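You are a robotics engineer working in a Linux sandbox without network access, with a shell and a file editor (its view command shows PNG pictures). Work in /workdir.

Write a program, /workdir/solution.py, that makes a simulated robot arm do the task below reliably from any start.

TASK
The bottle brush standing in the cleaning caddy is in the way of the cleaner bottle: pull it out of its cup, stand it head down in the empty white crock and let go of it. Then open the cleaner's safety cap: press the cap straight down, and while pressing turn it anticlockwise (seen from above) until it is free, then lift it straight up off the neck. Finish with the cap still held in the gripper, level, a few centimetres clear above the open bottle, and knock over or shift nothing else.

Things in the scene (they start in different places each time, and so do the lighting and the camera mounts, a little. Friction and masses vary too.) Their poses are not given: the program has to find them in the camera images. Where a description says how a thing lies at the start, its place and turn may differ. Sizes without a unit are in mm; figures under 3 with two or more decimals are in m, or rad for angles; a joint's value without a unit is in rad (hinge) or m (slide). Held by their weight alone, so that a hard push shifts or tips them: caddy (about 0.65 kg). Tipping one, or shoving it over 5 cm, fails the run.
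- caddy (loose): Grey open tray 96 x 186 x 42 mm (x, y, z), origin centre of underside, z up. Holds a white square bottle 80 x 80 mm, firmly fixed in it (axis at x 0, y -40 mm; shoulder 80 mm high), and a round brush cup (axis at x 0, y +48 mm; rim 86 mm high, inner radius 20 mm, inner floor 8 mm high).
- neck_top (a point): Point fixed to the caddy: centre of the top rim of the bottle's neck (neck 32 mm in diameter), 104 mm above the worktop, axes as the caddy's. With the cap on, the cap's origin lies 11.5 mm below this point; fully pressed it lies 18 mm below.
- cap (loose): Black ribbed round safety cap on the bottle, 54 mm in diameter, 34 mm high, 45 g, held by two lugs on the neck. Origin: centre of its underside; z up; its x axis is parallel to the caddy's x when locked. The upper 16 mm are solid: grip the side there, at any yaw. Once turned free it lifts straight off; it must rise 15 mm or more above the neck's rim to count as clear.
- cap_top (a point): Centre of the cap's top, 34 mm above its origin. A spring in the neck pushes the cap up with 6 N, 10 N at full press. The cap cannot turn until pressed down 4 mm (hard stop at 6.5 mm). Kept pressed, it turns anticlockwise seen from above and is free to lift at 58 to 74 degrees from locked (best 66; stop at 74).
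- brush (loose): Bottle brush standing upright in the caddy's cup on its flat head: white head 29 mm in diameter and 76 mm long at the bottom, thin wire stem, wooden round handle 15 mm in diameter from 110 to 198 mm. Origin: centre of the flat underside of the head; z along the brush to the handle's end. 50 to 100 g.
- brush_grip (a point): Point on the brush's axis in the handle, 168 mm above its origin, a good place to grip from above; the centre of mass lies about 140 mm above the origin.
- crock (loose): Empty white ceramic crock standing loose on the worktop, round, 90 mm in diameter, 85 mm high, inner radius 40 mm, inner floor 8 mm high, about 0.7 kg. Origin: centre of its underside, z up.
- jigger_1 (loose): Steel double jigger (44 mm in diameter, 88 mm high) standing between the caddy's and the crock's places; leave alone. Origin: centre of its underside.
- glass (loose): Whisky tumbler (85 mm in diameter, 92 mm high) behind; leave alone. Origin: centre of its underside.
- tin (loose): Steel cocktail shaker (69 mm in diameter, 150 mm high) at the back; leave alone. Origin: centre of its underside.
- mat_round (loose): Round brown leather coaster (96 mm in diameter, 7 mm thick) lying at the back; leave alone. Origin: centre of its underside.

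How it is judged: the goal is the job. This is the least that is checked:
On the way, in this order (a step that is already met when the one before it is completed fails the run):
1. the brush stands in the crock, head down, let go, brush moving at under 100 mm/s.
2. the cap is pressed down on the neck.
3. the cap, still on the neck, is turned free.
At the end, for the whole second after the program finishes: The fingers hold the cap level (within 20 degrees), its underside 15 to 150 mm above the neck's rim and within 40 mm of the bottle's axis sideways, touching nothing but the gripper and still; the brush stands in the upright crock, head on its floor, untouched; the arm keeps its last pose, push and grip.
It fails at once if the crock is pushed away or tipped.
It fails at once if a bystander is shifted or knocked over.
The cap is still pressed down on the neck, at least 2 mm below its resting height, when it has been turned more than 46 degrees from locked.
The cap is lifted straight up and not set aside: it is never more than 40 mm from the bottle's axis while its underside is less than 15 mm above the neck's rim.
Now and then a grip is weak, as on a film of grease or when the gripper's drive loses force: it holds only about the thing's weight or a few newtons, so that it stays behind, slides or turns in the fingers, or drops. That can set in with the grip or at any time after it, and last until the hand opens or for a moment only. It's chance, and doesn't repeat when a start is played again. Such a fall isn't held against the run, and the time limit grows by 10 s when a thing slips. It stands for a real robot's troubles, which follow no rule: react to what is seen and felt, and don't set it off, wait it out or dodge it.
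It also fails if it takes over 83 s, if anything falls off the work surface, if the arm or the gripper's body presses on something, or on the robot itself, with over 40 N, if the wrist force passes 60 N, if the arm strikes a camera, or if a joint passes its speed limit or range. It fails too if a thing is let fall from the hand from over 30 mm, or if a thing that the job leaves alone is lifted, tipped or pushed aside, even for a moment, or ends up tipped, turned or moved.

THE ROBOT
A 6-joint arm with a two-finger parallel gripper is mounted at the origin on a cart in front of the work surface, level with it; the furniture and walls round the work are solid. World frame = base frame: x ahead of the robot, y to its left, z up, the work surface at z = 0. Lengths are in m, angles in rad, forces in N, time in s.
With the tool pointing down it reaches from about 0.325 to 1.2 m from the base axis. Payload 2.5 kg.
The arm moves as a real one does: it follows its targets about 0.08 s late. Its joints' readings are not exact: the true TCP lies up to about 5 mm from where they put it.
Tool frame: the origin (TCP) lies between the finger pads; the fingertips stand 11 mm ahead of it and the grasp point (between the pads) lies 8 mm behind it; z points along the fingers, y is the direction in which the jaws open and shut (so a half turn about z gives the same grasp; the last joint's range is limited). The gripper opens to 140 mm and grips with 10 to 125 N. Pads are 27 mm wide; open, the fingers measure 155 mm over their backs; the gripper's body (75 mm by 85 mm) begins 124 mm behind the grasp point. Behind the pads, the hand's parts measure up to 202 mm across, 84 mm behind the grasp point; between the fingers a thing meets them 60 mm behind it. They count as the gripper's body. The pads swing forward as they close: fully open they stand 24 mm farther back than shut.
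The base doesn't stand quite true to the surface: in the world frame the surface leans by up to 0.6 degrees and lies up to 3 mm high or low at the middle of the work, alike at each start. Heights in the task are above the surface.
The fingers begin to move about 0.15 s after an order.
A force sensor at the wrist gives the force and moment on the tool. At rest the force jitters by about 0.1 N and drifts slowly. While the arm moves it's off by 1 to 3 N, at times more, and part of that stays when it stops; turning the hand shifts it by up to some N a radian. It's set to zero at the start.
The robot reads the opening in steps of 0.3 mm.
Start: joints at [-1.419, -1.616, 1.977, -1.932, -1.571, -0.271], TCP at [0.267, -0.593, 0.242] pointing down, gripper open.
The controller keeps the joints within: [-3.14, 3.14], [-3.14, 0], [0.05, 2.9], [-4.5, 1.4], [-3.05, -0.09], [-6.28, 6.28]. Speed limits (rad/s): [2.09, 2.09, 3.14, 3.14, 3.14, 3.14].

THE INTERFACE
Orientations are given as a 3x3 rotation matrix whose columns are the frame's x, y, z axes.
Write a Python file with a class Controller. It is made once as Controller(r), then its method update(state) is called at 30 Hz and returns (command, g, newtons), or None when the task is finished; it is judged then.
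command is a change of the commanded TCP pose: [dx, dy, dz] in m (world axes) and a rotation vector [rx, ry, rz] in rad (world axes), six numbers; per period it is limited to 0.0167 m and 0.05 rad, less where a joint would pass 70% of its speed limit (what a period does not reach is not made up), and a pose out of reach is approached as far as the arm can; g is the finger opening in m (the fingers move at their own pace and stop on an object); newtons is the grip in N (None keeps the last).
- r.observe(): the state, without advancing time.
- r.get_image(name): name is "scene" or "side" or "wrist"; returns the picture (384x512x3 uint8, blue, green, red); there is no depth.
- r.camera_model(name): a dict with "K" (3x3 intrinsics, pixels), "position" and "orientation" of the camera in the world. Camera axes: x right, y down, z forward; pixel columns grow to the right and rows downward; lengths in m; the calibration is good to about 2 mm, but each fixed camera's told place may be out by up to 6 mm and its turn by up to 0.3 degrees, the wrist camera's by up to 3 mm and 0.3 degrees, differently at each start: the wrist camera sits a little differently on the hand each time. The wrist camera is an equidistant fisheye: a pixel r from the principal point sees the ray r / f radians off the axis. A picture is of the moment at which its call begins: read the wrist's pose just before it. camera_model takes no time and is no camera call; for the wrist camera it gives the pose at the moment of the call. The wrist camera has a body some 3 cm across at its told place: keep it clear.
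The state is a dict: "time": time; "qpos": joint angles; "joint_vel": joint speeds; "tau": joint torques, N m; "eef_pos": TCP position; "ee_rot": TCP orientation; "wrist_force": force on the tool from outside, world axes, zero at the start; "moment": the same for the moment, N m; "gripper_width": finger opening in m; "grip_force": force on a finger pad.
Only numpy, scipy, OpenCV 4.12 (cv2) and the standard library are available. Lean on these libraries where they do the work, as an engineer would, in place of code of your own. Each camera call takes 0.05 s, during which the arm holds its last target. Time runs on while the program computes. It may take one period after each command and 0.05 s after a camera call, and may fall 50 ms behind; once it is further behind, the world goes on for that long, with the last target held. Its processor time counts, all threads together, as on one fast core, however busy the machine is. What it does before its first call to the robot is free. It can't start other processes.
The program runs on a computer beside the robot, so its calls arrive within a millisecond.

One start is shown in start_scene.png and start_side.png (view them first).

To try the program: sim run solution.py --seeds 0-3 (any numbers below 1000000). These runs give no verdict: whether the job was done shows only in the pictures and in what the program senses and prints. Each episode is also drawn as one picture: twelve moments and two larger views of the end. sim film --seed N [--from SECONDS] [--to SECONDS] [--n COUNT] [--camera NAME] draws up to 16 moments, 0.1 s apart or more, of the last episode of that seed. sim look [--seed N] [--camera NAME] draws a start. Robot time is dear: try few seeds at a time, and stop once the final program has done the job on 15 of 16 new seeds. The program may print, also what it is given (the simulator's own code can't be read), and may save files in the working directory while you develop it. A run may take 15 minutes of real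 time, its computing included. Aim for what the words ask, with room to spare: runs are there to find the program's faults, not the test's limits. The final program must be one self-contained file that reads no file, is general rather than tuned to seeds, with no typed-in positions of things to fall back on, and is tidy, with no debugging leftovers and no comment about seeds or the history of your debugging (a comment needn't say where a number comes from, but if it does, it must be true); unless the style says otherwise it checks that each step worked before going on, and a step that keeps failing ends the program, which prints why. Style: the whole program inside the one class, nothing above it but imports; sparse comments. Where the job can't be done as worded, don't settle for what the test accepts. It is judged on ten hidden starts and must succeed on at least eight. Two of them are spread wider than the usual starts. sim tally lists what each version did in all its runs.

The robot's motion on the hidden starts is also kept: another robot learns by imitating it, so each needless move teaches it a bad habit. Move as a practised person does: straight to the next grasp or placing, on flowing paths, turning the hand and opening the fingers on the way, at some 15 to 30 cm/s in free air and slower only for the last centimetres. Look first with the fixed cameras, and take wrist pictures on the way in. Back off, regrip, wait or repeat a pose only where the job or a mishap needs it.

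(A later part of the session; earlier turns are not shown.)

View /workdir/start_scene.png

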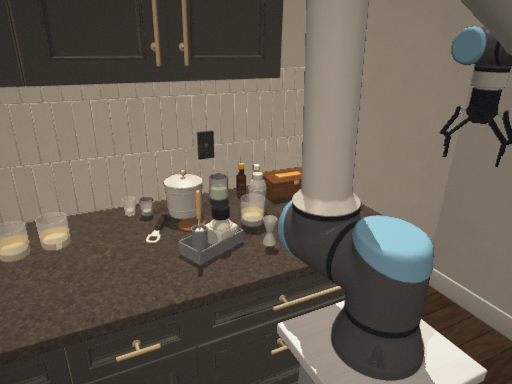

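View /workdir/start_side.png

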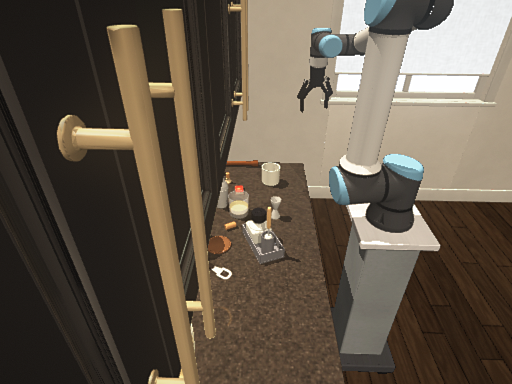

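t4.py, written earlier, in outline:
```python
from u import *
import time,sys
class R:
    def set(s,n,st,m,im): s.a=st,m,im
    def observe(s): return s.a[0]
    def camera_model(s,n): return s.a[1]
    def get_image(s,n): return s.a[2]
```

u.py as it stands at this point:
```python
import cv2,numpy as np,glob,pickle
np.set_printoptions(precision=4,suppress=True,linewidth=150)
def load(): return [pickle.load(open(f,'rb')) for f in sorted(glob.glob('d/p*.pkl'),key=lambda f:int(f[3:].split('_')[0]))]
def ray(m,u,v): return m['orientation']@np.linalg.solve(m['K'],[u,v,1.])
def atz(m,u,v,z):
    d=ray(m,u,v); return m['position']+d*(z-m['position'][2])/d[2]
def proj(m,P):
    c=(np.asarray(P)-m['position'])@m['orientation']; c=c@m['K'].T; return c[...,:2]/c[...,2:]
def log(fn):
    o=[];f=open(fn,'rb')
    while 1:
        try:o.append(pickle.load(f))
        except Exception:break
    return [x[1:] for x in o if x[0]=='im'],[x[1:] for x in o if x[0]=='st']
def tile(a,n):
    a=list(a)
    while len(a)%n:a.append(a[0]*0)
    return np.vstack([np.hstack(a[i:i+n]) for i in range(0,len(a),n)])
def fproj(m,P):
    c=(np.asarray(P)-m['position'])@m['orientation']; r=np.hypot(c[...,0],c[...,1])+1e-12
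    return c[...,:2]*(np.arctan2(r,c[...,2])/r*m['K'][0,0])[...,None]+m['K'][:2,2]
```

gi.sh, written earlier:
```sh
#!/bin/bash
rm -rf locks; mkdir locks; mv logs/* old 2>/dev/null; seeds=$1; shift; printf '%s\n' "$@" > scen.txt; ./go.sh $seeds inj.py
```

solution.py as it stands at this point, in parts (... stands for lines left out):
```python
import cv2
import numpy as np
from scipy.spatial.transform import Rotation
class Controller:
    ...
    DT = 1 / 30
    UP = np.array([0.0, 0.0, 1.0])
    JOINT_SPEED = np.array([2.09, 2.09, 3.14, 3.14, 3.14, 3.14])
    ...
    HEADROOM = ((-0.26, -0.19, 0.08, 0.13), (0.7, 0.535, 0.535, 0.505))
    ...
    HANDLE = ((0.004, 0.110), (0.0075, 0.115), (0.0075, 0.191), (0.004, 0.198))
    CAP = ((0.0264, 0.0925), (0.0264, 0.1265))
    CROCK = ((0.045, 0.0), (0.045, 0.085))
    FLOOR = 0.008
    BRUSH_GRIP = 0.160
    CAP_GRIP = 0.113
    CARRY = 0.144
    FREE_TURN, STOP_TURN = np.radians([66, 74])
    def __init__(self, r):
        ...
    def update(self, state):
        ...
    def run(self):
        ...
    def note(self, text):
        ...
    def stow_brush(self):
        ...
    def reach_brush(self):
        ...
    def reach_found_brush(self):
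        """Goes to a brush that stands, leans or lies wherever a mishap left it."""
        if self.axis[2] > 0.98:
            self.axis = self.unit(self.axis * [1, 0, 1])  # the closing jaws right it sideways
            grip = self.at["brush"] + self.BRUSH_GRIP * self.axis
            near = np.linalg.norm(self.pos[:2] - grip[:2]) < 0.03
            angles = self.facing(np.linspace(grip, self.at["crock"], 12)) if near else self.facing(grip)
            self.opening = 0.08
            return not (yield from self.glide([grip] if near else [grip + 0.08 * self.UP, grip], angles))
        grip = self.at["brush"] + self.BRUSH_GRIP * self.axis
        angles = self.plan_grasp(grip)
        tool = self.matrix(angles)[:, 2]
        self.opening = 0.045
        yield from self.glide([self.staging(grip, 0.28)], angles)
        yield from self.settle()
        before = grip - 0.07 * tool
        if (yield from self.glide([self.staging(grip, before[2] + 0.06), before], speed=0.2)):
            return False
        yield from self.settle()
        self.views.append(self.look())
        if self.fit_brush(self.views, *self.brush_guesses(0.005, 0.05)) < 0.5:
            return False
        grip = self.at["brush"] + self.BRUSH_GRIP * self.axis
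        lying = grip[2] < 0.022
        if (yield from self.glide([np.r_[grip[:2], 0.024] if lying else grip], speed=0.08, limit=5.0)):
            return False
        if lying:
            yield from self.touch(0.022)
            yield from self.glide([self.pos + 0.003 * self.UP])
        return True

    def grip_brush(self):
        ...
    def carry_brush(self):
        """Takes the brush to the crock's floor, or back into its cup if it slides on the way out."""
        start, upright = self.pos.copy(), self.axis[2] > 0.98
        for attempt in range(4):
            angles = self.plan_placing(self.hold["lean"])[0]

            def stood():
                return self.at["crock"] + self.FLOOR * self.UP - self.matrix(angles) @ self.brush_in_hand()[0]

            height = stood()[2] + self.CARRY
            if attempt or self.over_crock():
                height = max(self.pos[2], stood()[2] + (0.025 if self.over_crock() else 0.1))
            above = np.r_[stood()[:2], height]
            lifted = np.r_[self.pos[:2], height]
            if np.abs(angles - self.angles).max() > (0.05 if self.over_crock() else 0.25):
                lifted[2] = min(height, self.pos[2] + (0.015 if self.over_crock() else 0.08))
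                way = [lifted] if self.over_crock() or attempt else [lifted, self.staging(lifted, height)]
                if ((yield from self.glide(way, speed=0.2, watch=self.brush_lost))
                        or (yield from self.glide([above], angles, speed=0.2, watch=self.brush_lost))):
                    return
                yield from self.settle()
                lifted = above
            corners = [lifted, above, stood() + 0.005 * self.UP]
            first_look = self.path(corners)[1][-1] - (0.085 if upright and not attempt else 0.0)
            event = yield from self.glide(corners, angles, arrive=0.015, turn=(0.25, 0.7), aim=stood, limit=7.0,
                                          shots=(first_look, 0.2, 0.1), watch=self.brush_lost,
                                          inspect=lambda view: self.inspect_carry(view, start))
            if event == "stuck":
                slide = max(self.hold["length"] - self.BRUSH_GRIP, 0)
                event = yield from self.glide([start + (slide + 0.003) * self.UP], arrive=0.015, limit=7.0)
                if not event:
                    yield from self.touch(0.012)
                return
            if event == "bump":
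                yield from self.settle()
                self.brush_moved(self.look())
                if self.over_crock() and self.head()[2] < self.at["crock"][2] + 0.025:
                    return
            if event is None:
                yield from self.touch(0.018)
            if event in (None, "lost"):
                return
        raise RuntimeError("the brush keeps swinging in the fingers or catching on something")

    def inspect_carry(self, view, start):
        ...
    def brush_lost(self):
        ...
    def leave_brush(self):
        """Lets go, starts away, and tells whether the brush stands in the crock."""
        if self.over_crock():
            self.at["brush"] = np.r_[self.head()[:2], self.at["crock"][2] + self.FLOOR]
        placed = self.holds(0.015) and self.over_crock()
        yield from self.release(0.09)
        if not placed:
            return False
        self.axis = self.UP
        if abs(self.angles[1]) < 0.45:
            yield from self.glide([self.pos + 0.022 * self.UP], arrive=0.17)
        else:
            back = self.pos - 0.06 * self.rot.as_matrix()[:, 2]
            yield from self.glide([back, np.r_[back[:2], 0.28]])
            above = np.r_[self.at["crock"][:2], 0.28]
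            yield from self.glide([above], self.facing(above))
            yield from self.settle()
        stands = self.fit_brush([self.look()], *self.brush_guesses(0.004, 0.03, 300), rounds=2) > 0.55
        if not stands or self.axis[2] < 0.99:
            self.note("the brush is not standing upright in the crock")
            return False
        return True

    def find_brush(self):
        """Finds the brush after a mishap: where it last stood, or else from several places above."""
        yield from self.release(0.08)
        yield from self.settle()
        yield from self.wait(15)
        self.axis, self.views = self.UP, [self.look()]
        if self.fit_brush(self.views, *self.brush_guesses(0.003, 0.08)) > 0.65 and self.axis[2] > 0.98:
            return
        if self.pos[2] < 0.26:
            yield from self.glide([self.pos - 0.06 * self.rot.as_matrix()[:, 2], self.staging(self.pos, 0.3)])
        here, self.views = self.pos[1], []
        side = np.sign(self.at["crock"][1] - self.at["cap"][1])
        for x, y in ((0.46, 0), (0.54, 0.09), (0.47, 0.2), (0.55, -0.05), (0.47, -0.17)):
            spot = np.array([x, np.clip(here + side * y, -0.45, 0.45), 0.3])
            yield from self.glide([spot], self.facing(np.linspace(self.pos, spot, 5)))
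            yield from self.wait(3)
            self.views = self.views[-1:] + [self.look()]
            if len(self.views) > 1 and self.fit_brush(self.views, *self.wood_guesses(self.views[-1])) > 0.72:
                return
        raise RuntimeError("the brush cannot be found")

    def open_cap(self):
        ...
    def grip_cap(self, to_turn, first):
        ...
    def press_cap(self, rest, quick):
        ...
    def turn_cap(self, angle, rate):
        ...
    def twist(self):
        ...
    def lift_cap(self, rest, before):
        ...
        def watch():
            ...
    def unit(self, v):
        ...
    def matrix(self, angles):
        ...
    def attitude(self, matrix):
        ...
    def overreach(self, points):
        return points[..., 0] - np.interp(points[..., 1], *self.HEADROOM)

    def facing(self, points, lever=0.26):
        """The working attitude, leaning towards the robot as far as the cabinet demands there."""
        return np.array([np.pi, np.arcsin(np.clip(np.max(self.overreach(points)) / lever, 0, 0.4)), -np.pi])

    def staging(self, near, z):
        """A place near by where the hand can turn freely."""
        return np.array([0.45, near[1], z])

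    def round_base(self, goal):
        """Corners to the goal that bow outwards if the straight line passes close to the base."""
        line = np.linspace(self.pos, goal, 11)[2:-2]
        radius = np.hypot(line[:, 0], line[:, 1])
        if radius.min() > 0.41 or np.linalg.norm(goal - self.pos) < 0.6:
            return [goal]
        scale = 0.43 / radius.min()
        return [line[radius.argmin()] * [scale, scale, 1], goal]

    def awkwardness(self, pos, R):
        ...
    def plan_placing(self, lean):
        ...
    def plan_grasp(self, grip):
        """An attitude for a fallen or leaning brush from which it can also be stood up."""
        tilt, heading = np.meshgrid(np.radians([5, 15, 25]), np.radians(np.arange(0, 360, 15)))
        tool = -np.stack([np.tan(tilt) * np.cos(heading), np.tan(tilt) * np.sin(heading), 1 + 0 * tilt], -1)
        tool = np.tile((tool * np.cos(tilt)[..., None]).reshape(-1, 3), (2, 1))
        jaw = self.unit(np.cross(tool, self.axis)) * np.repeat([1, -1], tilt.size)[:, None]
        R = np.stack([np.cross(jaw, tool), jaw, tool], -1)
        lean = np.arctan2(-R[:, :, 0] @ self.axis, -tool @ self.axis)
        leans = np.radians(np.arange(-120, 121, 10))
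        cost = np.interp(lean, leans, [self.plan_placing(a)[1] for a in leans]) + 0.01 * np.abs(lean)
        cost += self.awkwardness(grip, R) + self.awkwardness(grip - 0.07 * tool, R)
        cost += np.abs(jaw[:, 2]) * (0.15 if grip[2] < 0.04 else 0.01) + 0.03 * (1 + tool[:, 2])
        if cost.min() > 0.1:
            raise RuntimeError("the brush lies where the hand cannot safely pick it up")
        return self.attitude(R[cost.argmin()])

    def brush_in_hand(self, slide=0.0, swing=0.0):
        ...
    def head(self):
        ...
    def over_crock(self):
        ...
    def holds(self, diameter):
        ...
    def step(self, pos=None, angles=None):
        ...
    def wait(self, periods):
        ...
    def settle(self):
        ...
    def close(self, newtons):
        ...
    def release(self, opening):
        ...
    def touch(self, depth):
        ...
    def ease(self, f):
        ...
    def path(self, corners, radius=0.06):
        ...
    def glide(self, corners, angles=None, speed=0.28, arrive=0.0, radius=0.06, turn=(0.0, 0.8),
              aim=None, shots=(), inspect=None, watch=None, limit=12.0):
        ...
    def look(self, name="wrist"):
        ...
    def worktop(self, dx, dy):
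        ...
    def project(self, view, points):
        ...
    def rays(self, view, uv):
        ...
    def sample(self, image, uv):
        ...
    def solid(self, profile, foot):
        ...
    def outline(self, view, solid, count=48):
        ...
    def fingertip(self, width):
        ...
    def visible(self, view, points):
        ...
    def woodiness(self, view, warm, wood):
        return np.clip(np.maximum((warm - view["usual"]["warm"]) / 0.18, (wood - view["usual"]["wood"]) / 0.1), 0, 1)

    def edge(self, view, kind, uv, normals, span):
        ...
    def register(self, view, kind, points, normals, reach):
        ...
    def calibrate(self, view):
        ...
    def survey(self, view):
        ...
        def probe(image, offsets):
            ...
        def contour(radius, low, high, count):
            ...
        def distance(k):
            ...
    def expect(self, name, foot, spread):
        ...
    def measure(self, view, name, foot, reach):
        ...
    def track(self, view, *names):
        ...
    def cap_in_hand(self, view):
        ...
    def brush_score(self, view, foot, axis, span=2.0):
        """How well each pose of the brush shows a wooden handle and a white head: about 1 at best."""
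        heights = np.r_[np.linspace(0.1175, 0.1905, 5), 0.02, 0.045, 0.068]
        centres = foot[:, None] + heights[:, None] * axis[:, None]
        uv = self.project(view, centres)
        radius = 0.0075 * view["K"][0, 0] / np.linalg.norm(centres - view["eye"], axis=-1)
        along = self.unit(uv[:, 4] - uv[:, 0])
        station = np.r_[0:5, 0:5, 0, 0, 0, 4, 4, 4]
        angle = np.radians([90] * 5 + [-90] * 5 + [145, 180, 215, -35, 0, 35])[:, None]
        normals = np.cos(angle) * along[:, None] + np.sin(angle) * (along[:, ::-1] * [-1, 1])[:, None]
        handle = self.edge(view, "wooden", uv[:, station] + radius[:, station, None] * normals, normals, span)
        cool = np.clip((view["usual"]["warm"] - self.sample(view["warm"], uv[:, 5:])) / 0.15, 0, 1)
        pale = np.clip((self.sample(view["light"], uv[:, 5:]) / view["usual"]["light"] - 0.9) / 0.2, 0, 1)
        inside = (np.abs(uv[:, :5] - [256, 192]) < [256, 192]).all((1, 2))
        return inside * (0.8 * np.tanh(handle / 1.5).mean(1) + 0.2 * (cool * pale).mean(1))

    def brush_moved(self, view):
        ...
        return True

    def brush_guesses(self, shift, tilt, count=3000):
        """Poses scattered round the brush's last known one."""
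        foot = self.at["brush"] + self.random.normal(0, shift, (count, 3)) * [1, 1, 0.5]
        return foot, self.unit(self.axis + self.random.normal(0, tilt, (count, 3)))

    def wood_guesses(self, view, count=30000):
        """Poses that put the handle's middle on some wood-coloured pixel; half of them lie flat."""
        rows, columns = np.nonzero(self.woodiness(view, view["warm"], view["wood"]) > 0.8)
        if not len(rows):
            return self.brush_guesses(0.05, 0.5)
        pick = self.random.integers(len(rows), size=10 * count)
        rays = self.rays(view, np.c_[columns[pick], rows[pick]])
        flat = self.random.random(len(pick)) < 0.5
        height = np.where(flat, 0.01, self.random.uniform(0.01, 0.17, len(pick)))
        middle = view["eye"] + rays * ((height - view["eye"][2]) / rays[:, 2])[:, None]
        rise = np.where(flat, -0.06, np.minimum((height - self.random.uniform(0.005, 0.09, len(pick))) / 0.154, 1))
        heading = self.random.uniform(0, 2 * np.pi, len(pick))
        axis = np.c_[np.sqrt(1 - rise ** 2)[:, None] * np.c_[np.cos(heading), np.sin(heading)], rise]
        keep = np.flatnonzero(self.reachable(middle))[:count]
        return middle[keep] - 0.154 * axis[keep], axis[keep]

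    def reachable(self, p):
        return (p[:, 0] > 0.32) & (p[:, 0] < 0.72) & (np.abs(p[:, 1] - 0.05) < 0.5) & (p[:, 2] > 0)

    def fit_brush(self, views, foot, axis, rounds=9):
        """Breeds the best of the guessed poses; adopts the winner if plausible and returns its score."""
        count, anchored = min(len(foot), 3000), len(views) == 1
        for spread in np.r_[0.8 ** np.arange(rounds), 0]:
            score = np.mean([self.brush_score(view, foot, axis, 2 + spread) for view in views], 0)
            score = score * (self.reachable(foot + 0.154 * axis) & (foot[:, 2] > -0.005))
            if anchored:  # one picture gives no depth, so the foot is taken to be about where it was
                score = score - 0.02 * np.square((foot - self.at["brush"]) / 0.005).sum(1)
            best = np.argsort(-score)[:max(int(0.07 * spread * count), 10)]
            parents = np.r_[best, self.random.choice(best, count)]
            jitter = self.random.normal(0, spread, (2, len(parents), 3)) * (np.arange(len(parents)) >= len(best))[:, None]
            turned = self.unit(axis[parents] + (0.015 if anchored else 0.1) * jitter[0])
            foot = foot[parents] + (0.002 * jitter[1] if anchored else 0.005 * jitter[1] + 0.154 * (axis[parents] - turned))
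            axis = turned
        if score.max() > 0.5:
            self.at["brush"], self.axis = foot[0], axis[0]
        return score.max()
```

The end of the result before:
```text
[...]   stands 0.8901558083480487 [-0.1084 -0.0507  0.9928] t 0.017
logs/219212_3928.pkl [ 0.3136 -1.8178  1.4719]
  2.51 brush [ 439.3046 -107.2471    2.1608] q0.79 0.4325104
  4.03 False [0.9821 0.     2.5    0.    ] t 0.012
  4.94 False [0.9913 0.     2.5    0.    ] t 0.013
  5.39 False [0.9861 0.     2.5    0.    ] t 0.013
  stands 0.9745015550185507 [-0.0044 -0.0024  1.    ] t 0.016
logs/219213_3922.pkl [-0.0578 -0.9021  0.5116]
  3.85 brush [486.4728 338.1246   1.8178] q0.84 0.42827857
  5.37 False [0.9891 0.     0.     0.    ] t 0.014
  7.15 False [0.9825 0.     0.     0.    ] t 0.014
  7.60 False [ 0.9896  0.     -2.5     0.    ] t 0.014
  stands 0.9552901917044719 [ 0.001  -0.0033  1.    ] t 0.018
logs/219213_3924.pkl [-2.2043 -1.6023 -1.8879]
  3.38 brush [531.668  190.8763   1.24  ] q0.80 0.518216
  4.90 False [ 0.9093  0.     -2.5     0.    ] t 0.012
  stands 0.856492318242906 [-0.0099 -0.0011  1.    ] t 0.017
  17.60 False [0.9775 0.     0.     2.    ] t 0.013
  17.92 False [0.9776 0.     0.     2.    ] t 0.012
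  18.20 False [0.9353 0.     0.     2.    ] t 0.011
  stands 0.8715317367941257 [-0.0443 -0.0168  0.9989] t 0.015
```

```bash
cd /workdir; cat > t5.py <<'E'
from t4 import *
for f,ts in (('logs/219212_3926.pkl',(11.3,12.55,13.53)),('logs/219213_3924.pkl',(8.5,9.72,10.7,11.92))):
    I,S,r,c=setup(f); V=[]
    for t in ts:
        r.set(*min(I,key=lambda x:abs(x[1]['time']-t))); V.append(c.look())
    for a,b in zip(V,V[1:]):
      for k in range(2):
        t=time.process_time(); s=c.fit_brush([a,b],*c.wood_guesses(b)); print('%.2f'%s,c.at['brush'],c.axis,time.process_time()-t)
E
python3 t5.py; sed -i 's/^VERB = 1/VERB = 0/' wrap.py; ./gi.sh 7-10 "carry 0.95 10" "carry 1.3 10" "carry 2.3 10" "lift 0.45 8"
```

```text
0.84 [ 0.7249 -0.4962  0.0165] [-0.8815  0.4618  0.0984] 1.5206152659999999
0.84 [ 0.725  -0.4973  0.0153] [-0.8818  0.4611  0.0987] 1.522620222
0.94 [ 0.7391 -0.4829  0.0366] [-0.9506  0.2734 -0.1469] 1.4920320830000007
0.94 [ 0.7428 -0.5036  0.0212] [-0.9203  0.3789 -0.0969] 1.483125728000001
0.95 [ 0.8574 -0.4805  0.041 ] [-0.9531  0.2772 -0.1216] 1.2548057569999997
0.95 [ 0.8575 -0.4823  0.0395] [-0.9519  0.2828 -0.1181] 1.4642569600000002
0.95 [ 0.859  -0.4759  0.0445] [-0.9605  0.2108 -0.1817] 1.5214173219999996
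0.95 [ 0.8493 -0.4688  0.0502] [-0.9549  0.275  -0.1122] 1.407129551999999
0.95 [0.5324 0.193  0.0095] [-0.0282 -0.0133  0.9995] 1.4916996620000003
0.95 [0.5317 0.1927 0.0091] [-0.0247 -0.0123  0.9996] 1.539514714000001
seed 7: ran (31.37 s, 0.25 s of it while the program computed)
  peaks (forces smoothed over 0.04 s; joint_speed as a share of its limit): {'wrist_N': 16.59, 'joint_speed': 0.64}
  printed:
    SCEN carry 0.95 10
    LOG /workdir/logs/219662_4095.pkl
    {'brush': [0.558, 0.23, 0.008], 'cap': [0.526, 0.15, 0.0], 'crock': [0.514, -0.122, 0.0]}
       5.55 INJECT
    6.1 s: the brush slipped out of the fingers
       7.15 fit(1) 0.16 [0.5525 0.2324 0.0085] [0. 0. 1.]
       9.22 fit(2) 0.97 [0.5393 0.0789 0.0066] [-0.2317 -0.8224  0.5196]
       grasp [ 0.5022 -0.0527  0.0898] [ 181.  -25. -286.]
       13.15 fit(3) 0.96 [0.5366 0.086  0.019 ] [-0.2138 -0.8752  0.4339]
       20.73 touch after 7.7 mm lean 39.3
       23.07 fit(1) 0.93 [ 0.5156 -0.1208  0.0106] [-0.0304  0.0032  0.9995]
       inhand [235.7696 229.459 ]
       25.98 press 6.3 mm, F -0.1 False
    26.0 s: the cap slid in the fingers while being pressed
       inhand [235.7291 229.3018]
       27.62 press 6.1 mm, F 9.2 True
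       28.95 turn 66.0 None
       inhand [235.9876 229.2341]
seed 8: ran (13.78 s)
  peaks (forces smoothed over 0.04 s; joint_speed as a share of its limit): {'wrist_N': 19.34, 'joint_speed': 0.58}
  printed:
    SCEN carry 2.3 10
    LOG /workdir/logs/219662_4097.pkl
    {'brush': [0.438, -0.074, 0.008], 'cap': [0.47, -0.154, 0.0], 'crock': [0.482, 0.142, 0.0]}
       5.85 INJECT
       6.38 touch after 5.8 mm lean 0.0
       6.85 fit(1) 0.96 [0.4847 0.1541 0.0093] [-0.01    0.0088  0.9999]
       inhand [235.6851 228.6686]
       10.03 press 6.2 mm, F 9.1 True
       11.37 turn 66.0 None
       inhand [235.8667 228.507 ]
seed 9: stopped at 28.48 s: the arm or the gripper's body pressed on something with over 40 N (arm wrist2 on upper_right_c18) (28.48 s, 0.68 s of it while the program computed)
  peaks (forces smoothed over 0.04 s; joint_speed as a share of its limit): {'wrist_N': 15.24, 'joint_speed': 0.49}
  printed:
    SCEN carry 1.3 10
    LOG /workdir/logs/219662_4099.pkl
    {'brush': [0.494, 0.318, 0.008], 'cap': [0.462, 0.23, 0.0], 'crock': [0.494, -0.178, 0.0]}
       6.18 INJECT
    6.8 s: the brush slipped out of the fingers
       7.78 fit(1) 0.23 [0.493  0.2996 0.0087] [0. 0. 1.]
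       9.58 fit(2) 0.85 [ 0.7394 -0.4474  0.0805] [-0.9273  0.125  -0.3529]
       grasp [ 0.5911 -0.4274  0.024 ] [ 177.   25. -188.]
       13.71 fit(3) 0.74 [ 0.74   -0.462   0.0635] [-0.9385  0.202  -0.28  ]
       15.53 fit(1) -0.00 [ 0.74   -0.462   0.0635] [0. 0. 1.]
       18.83 fit(2) 0.77 [0.7896 0.2353 0.0408] [-0.6036 -0.7814 -0.1584]
       grasp [0.693  0.1102 0.0154] [ 182.   15. -127.]
       24.51 fit(3) 0.70 [0.7947 0.2463 0.0323] [-0.5995 -0.7832 -0.1649]
       25.83 touch after 1.3 mm lean 14.9
    26.9 s: the fingers missed the brush
       27.90 fit(1) -0.00 [0.7947 0.2463 0.0323] [0. 0. 1.]
seed 10: ran (18.03 s)
  peaks (forces smoothed over 0.04 s; joint_speed as a share of its limit): {'wrist_N': 17.13, 'joint_speed': 0.55}
  printed:
    SCEN lift 0.45 8
    LOG /workdir/logs/219662_4101.pkl
    {'brush': [0.486, -0.29, 0.008], 'cap': [0.45, -0.37, 0.0], 'crock': [0.454, 0.198, 0.0]}
       7.22 touch after 5.7 mm lean 0.0
       7.68 fit(1) 0.98 [0.4594 0.191  0.0098] [-0.0159  0.0016  0.9999]
       inhand [234.4742 228.5172]
       11.87 press 6.1 mm, F 9.2 True
       13.20 turn 66.0 None
       13.67 INJECT
       inhand None
    14.3 s: the cap was not lifted clear: lost
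       inhand [234.3751 229.0597]
       inhand [234.367  228.9459]
seed 7 drawn, picture: /workdir/pics/film_27_7.png
seed 8 drawn, picture: /workdir/pics/film_27_8.png
seed 9 drawn, picture: /workdir/pics/film_27_9.png
seed 10 drawn, picture: /workdir/pics/film_27_10.png
4 run
```

```bash
cd /workdir; python3 -c "
from u import *
o=[]
for f,a,b in (('logs/219662_4099.pkl',6,10),('logs/219662_4099.pkl',15,19),('logs/219662_4095.pkl',7,24)):
  I,S=log(f)
  for x in I:
   if a<x[1]['time']<b:
    im=x[3].copy(); cv2.putText(im,'%.2f'%x[1]['time'],(5,20),0,.7,(0,255,0),2); o.append(im)
cv2.imwrite('d/m.png',tile(o[:16],4))"
```

View /workdir/d/m.png

View /workdir/pics/film_27_7.png

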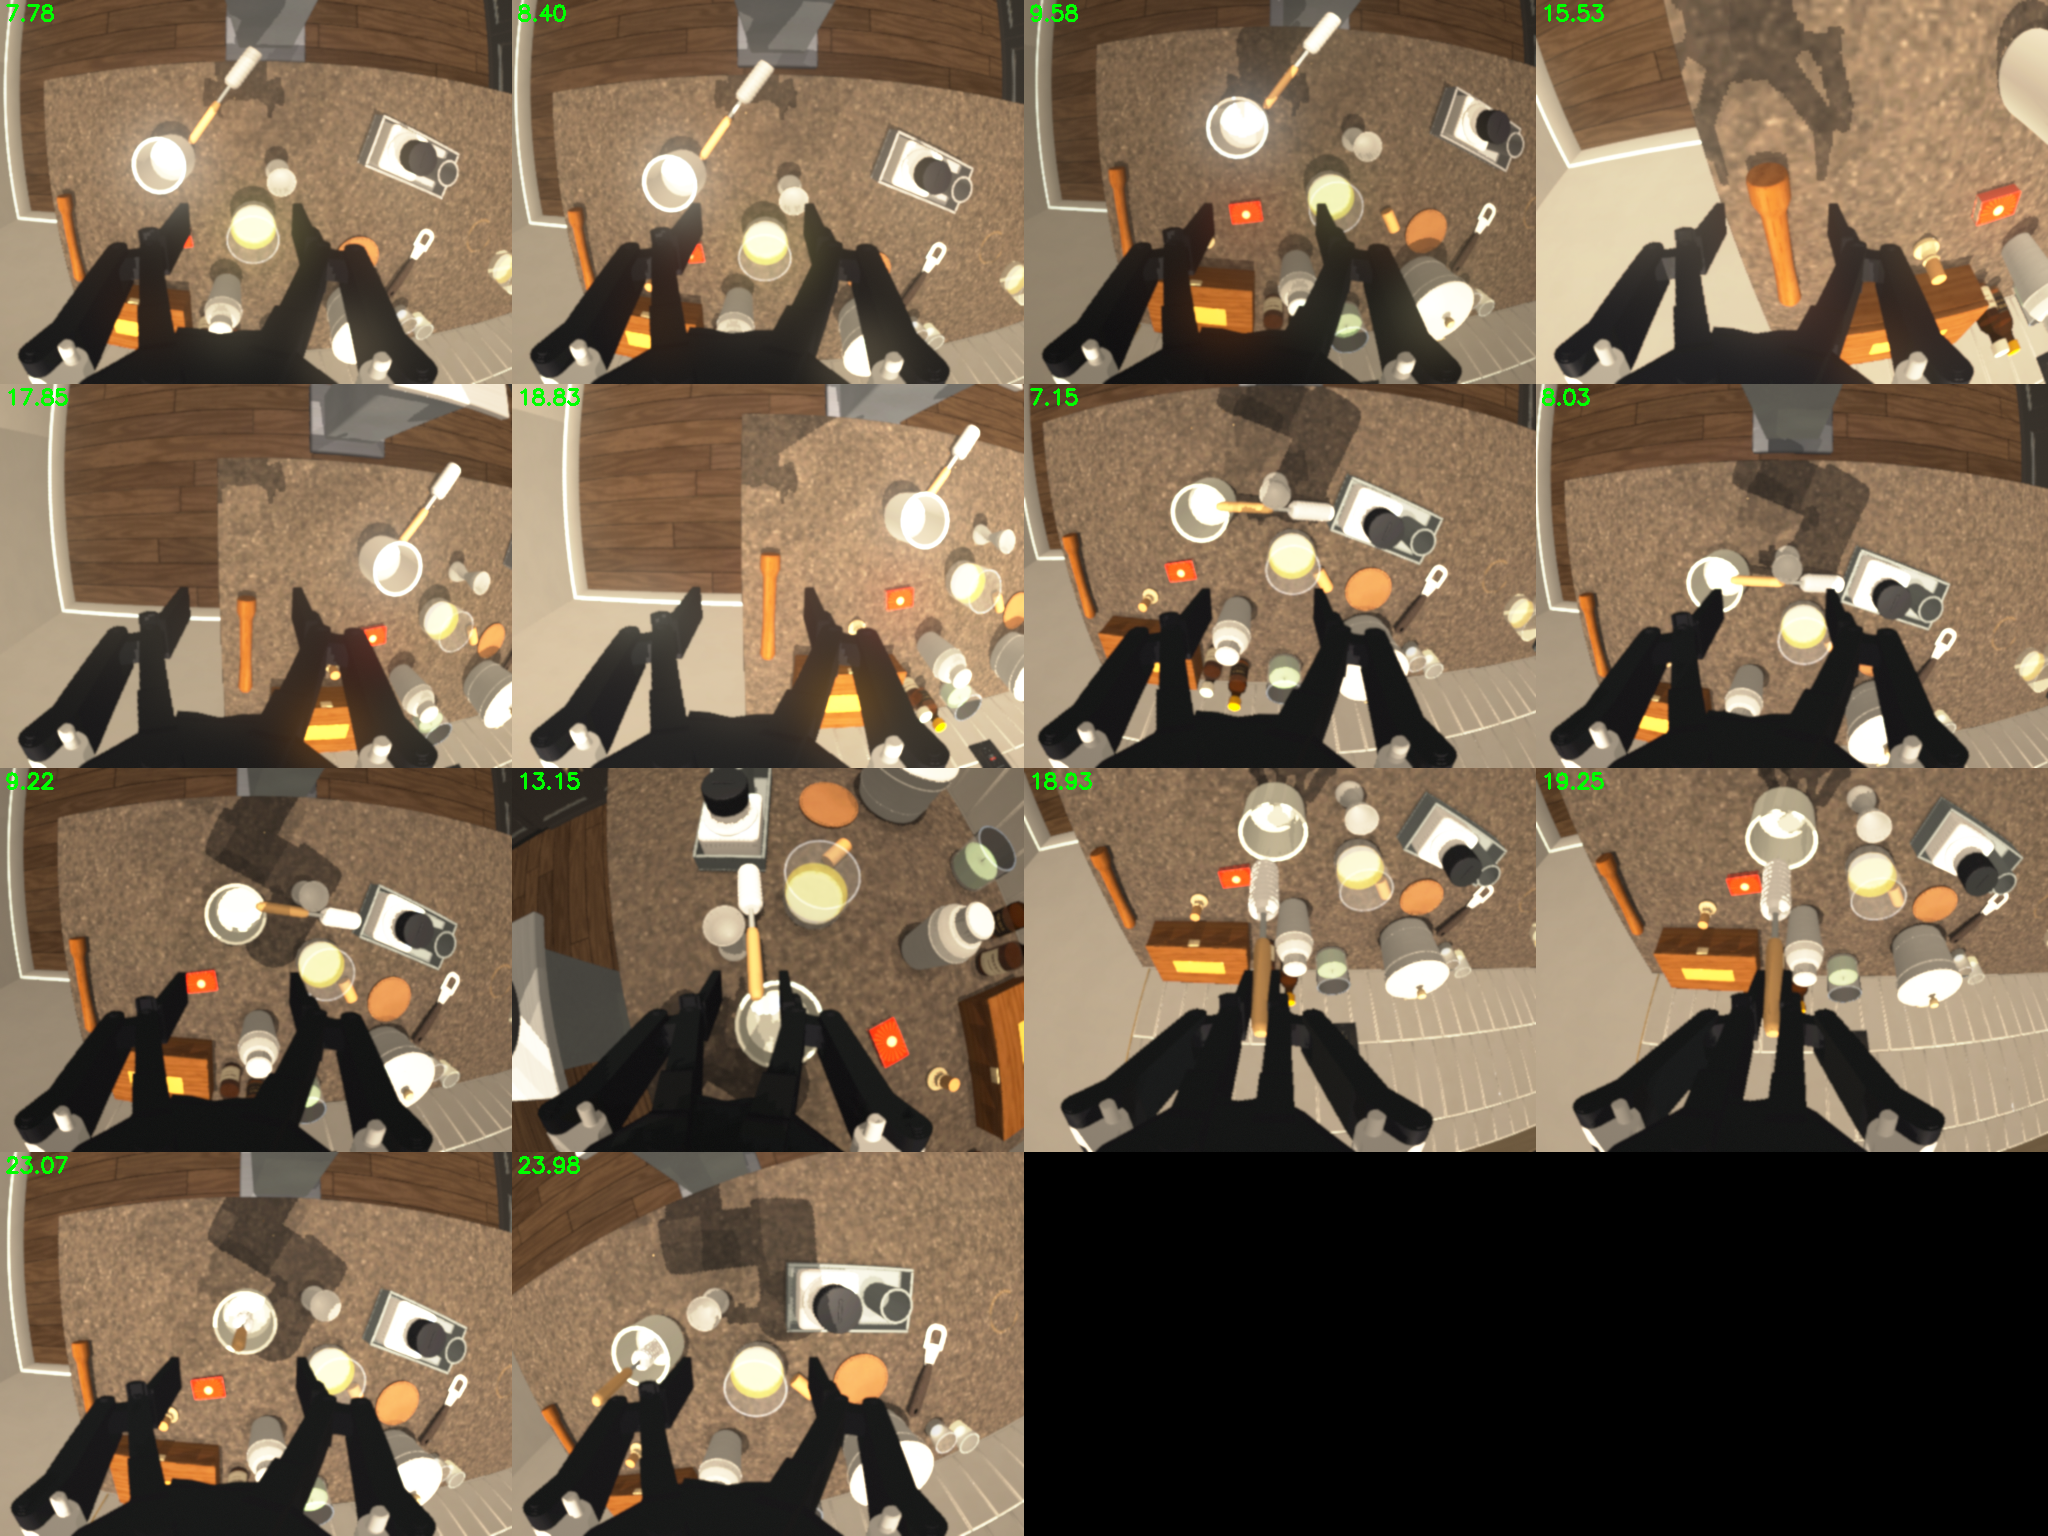

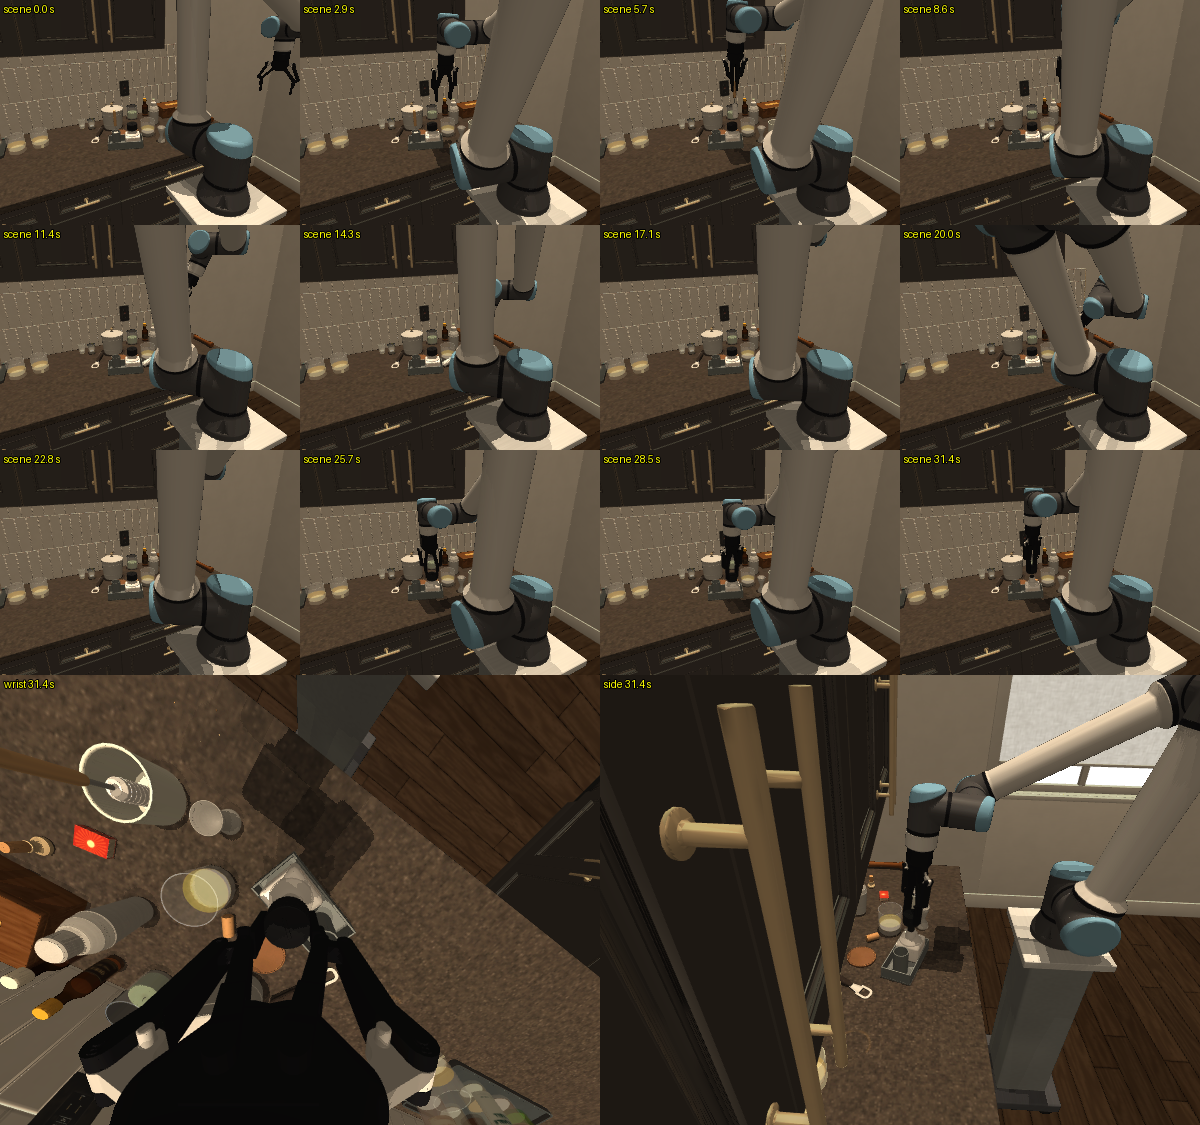

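```bash
cd /workdir; python3 - <<'E'
s=open('solution.py').read()
def rep(a,b):
    global s
    assert s.count(a)==1,(a,s.count(a)); s=s.replace(a,b)
def cut(a,b,new):
    global s
    i=s.index(a); j=s.index(b,i) if b else len(s); s=s[:i]+new+s[j:]
rep('''        return np.clip(np.maximum((warm - view["usual"]["warm"]) / 0.18, (wood - view["usual"]["wood"]) / 0.1), 0, 1)
''','''        """1 for the handle's pale wood; 0 for what is greyer or much redder."""
        warmer, browner = warm - view["usual"]["warm"], wood - view["usual"]["wood"]
        return np.clip(np.minimum(np.maximum(warmer / 0.18, browner / 0.1), (0.95 - warmer) / 0.25), 0, 1)
''')
rep("        return inside * (0.8 * np.tanh(handle / 1.5).mean(1) + 0.2 * (cool * pale).mean(1))",
'''        handle = np.tanh(handle / 1.5)
        ends = np.minimum(handle[:, 10:13].mean(1), handle[:, 13:].mean(1))
        return inside * (0.65 * handle.mean(1) + 0.1 * ends + 0.25 * (cool * pale).mean(1))''')
rep('''        rows, columns = np.nonzero(self.woodiness(view, view["warm"], view["wood"]) > 0.8)
''','''        wooden = (self.woodiness(view, view["warm"], view["wood"]) > 0.8).astype(np.uint8)
        wooden = cv2.morphologyEx(wooden, cv2.MORPH_OPEN, np.ones((3, 3), np.uint8))
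        rows, columns = np.nonzero(cv2.morphologyEx(wooden, cv2.MORPH_TOPHAT, np.ones((17, 17), np.uint8)))
''')
rep("on some wood-coloured pixel;","on some slim, wood-coloured patch;")
rep("(p[:, 0] < 0.72)","(p[:, 0] < 0.68)")
rep("count=30000","count=20000")
cut("        tool = self.matrix(angles)[:, 2]\n","        yield from self.settle()\n        self.views.append",'''        tool = self.matrix(angles)[:, 2]
        self.opening = 0.045
        if (yield from self.swing(grip - 0.12 * tool, angles)) or (yield from self.glide([grip - 0.06 * tool])):
            return False
''')
rep("self.fit_brush(self.views, *self.brush_guesses(0.005, 0.05)) < 0.5","self.fit_brush(self.views, *self.brush_guesses(0.005, 0.05)) < 0.7")
cut("            if np.abs(angles - self.angles).max() > (0.05","            corners = [lifted, above",'''            change = np.abs(angles - self.angles).max()
            if self.over_crock() and change > 0.05:
                event = yield from self.glide([self.pos + 0.015 * self.UP, above], angles, speed=0.1,
                                              turn=(0.15, 1.0), watch=self.brush_lost)
            elif change > 0.25:
                event = yield from self.glide([np.r_[self.pos[:2], min(height, self.pos[2] + 0.11)]], speed=0.2,
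                                              watch=self.brush_lost)
                event = event or (yield from self.swing(above, angles, self.brush_lost))
            else:
                event = None
            if event:
                return
            lifted = np.r_[self.pos[:2], height]
''')
rep("            lifted = np.r_[self.pos[:2], height]\n            change","            change")
cut("            back = self.pos - 0.06","        stands =",'''            yield from self.withdraw(np.r_[self.at["crock"][:2], 0.28])
''')
cut("        if self.pos[2] < 0.26:","        side = np.sign",'''        for name in ("cap", "crock"):
            self.expect(name, self.at[name], [0.008, 0.008, 0.002])
        here, self.views = self.pos[1], []
        yield from self.withdraw(np.array([0.46, here, 0.3]))
''')
rep('''*self.wood_guesses(self.views[-1])) > 0.72:
                return
        raise RuntimeError("the brush cannot be found")
''','''*self.wood_guesses(self.views[-1])) > 0.8:
                return
        raise RuntimeError("the brush cannot be found")

    def withdraw(self, goal):
        """Draws the open hand back along its fingers and brings it to the working attitude at the goal."""
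        back = self.pos - np.clip(0.28 - self.pos[2], 0, 0.07) * self.rot.as_matrix()[:, 2]
        if np.abs(self.angles - self.facing(goal)).max() < 0.45:
            yield from self.glide([back, goal], self.facing(goal), turn=(0.5, 1.0))
        else:
            yield from self.glide([back, np.r_[back[:2], max(back[2], min(0.26, back[2] + 0.09))]])
            yield from self.swing(goal, self.facing(goal))

    def swing(self, goal, angles, watch=None):
        """Goes to the goal with a large turn of the hand, made upright and well clear of the cabinet."""
        height = max(goal[2], 0.28)
        for spot, attitude, turn in (([0.45, self.pos[1], height], [np.pi, 0, self.angles[2]], (0.5, 1.0)),
                                     ([0.45, goal[1], height], [np.pi, 0, angles[2]], (0.0, 1.0)),
                                     (goal, angles, (0.0, 0.6))):
            if event := (yield from self.glide([np.array(spot)], np.array(attitude), speed=0.2, turn=turn, watch=watch)):
                return event
        yield from self.settle()
''')
cut("    def staging(self","    def round_base","")
cut("        cost = np.interp(lean, leans","        return self.attitude(R[cost",'''        fault = np.interp(lean, leans, [self.plan_placing(a)[1] for a in leans])
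        fault += sum(self.awkwardness(p, R) for p in (grip, grip + 0.11 * self.UP, grip - 0.12 * tool))
        cost = fault + 0.01 * np.abs(lean) + 0.03 * (1 + tool[:, 2])
        cost += np.abs(jaw[:, 2]) * (0.15 if grip[2] < 0.04 else 0.01)
        if fault[cost.argmin()] > 0.04:
            raise RuntimeError("the brush lies where the hand cannot safely pick it up")
''')
rep("if score.max() > 0.5:","if score.max() > 0.6:")
rep("rounds=2) > 0.55","rounds=2) > 0.6")
open('solution.py','w').write(s)
E
cat > t5.py <<'E'
from t4 import *
def fp(n): return (glob.glob('*/'+n))[0]
for f,ts in (('219212_3926.pkl',(11.3,12.55,13.53)),('219213_3924.pkl',(8.5,9.72,10.7,11.92)),('219662_4099.pkl',(7.78,8.4,9.58,17.85,18.83)),('219662_4095.pkl',(8.03,9.22))):
    I,S,r,c=setup(fp(f)); V=[]; print(f)
    for t in ts:
        r.set(*min(I,key=lambda x:abs(x[1]['time']-t))); V.append(c.look())
    for a,b in zip(V,V[1:]):
      for k in range(3):
        t=time.process_time(); s=c.fit_brush([a,b],*c.wood_guesses(b)); print('%.2f'%s,c.at['brush'],c.axis,'%.2f'%(time.process_time()-t))
      # false alarms with the brush excluded
      if s>.8:
        true=c.at['brush']+.154*c.axis; old=c.reachable; c.reachable=lambda p:old(p)&(np.linalg.norm(p[:,:2]-true[:2],axis=1)>.12)
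        print('   best other %.2f'%c.fit_brush([a,b],*c.wood_guesses(b))); del c.reachable
E
OMP_NUM_THREADS=1 OPENBLAS_NUM_THREADS=1 python3 t5.py; OPENBLAS_NUM_THREADS=1 python3 t4.py | grep -E "True|stands"
```

```text
219212_3926.pkl
0.96 [ 0.4543 -0.1393 -0.0043] [-0.0814 -0.1095  0.9906] 0.90
0.96 [ 0.4544 -0.1382 -0.0042] [-0.0801 -0.1193  0.9896] 0.87
0.96 [ 0.4547 -0.1388 -0.0035] [-0.085  -0.1112  0.9902] 0.89
   best other 0.72
0.98 [ 0.4627 -0.1455  0.0037] [-0.1463 -0.0512  0.9879] 0.82
0.98 [ 0.4621 -0.1471  0.004 ] [-0.1429 -0.0403  0.9889] 0.73
0.98 [ 0.4626 -0.1483  0.0032] [-0.1453 -0.0356  0.9887] 0.81
   best other 0.69
219213_3924.pkl
0.91 [0.5455 0.1949 0.0038] [-0.1233 -0.0329  0.9918] 0.76
0.91 [0.5444 0.1948 0.0052] [-0.12   -0.0331  0.9922] 0.89
0.91 [0.5453 0.1946 0.0045] [-0.1244 -0.0308  0.9918] 0.77
   best other 0.71
0.92 [0.5417 0.2061 0.006 ] [-0.0934 -0.1091  0.9896] 0.77
0.92 [0.5415 0.2052 0.0072] [-0.0952 -0.1078  0.9896] 0.81
0.92 [0.5428 0.2064 0.0058] [-0.0994 -0.111   0.9888] 0.82
   best other 0.89
0.94 [0.5325 0.1932 0.0099] [-0.0305 -0.0155  0.9994] 0.77
0.94 [0.5314 0.1929 0.0093] [-0.0228 -0.0131  0.9997] 0.80
0.94 [0.5345 0.1946 0.0111] [-0.0423 -0.0252  0.9988] 0.83
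   best other 0.92
219662_4099.pkl
0.87 [ 0.2995 -0.0294  0.0694] [ 0.7759 -0.6018 -0.1894] 0.82
0.87 [ 0.299  -0.0296  0.0648] [ 0.7806 -0.602  -0.1679] 0.84
0.88 [ 0.5335 -0.1969  0.1056] [-0.7541  0.494  -0.4328] 0.84
   best other 0.75
0.92 [ 0.2952 -0.0355  0.0056] [ 0.8073 -0.5843  0.0829] 0.85
0.91 [ 0.5433 -0.2154  0.0333] [-0.8052  0.5851 -0.0963] 0.83
0.92 [ 0.2958 -0.0363 -0.0041] [ 0.8024 -0.577   0.1524] 0.87
   best other 0.67
0.84 [ 0.5309 -0.2251  0.0233] [-0.7424  0.66   -0.1149] 0.87
0.84 [ 0.5313 -0.2249  0.0226] [-0.746   0.6572 -0.1077] 0.83
0.84 [ 0.5305 -0.2252  0.0237] [-0.7425  0.6599 -0.1146] 0.85
   best other 0.72
0.80 [ 0.6208 -0.0316  0.1021] [ 0.3631  0.7566 -0.5437] 0.87
0.72 [ 0.5829  0.0366 -0.0003] [-0.0307 -0.6923  0.7209] 0.89
0.71 [0.5823 0.0231 0.0091] [-0.0664 -0.6753  0.7346] 0.91
219662_4095.pkl
0.97 [0.5393 0.0806 0.0099] [-0.2319 -0.8358  0.4976] 0.86
0.97 [0.5395 0.0805 0.0086] [-0.2305 -0.8338  0.5016] 0.86
0.97 [0.5398 0.0806 0.0097] [-0.2346 -0.8356  0.4967] 0.84
   best other 0.70
  stands 0.10488465685336285 [0. 0. 1.] t 0.015
  stands 0.011624980258011241 [0. 0. 1.] t 0.013
  stands 0.9852134207833881 [ 0.0023 -0.0106  0.9999] t 0.015
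  stands 0.9194646126736649 [ 0.0098 -0.0022  0.9999] t 0.016
  stands 0.9581314263774101 [ 0.0161 -0.0054  0.9999] t 0.016
  4.02 True [ 0.7154  0.4086 50.      2.    ] t 0.011
  stands 0.955854623686369 [0.009  0.0016 1.    ] t 0.015
  7.83 True [ 0.8296  0.4074 42.5     0.    ] t 0.011
  stands 0.8579344314521442 [-0.1084 -0.0507  0.9928] t 0.016
  stands 0.9712029014308344 [-0.0002 -0.0026  1.    ] t 0.016
  stands 0.9509703450743755 [ 0.001  -0.0033  1.    ] t 0.016
  stands 0.8327371877949276 [-0.0011 -0.0011  1.    ] t 0.016
  stands 0.8997889579568277 [-0.0483  0.0016  0.9988] t 0.015
  stands 0.6051954006320149 [0.051  0.0589 0.997 ] t 0.015
  stands 0.1591837144708645 [0. 0. 1.] t 0.015
  stands 0.9727274579327144 [-0.0011 -0.0011  1.    ] t 0.016
  stands 0.18311882351866612 [0. 0. 1.] t 0.016
  stands 0.9791864556591549 [-0.0011 -0.0011  1.    ] t 0.013
  14.27 True [ 0.3183  0.3116 -5.     28.    ] t 0.009
  stands 0.03174164982894266 [0. 0. 1.] t 0.013
```

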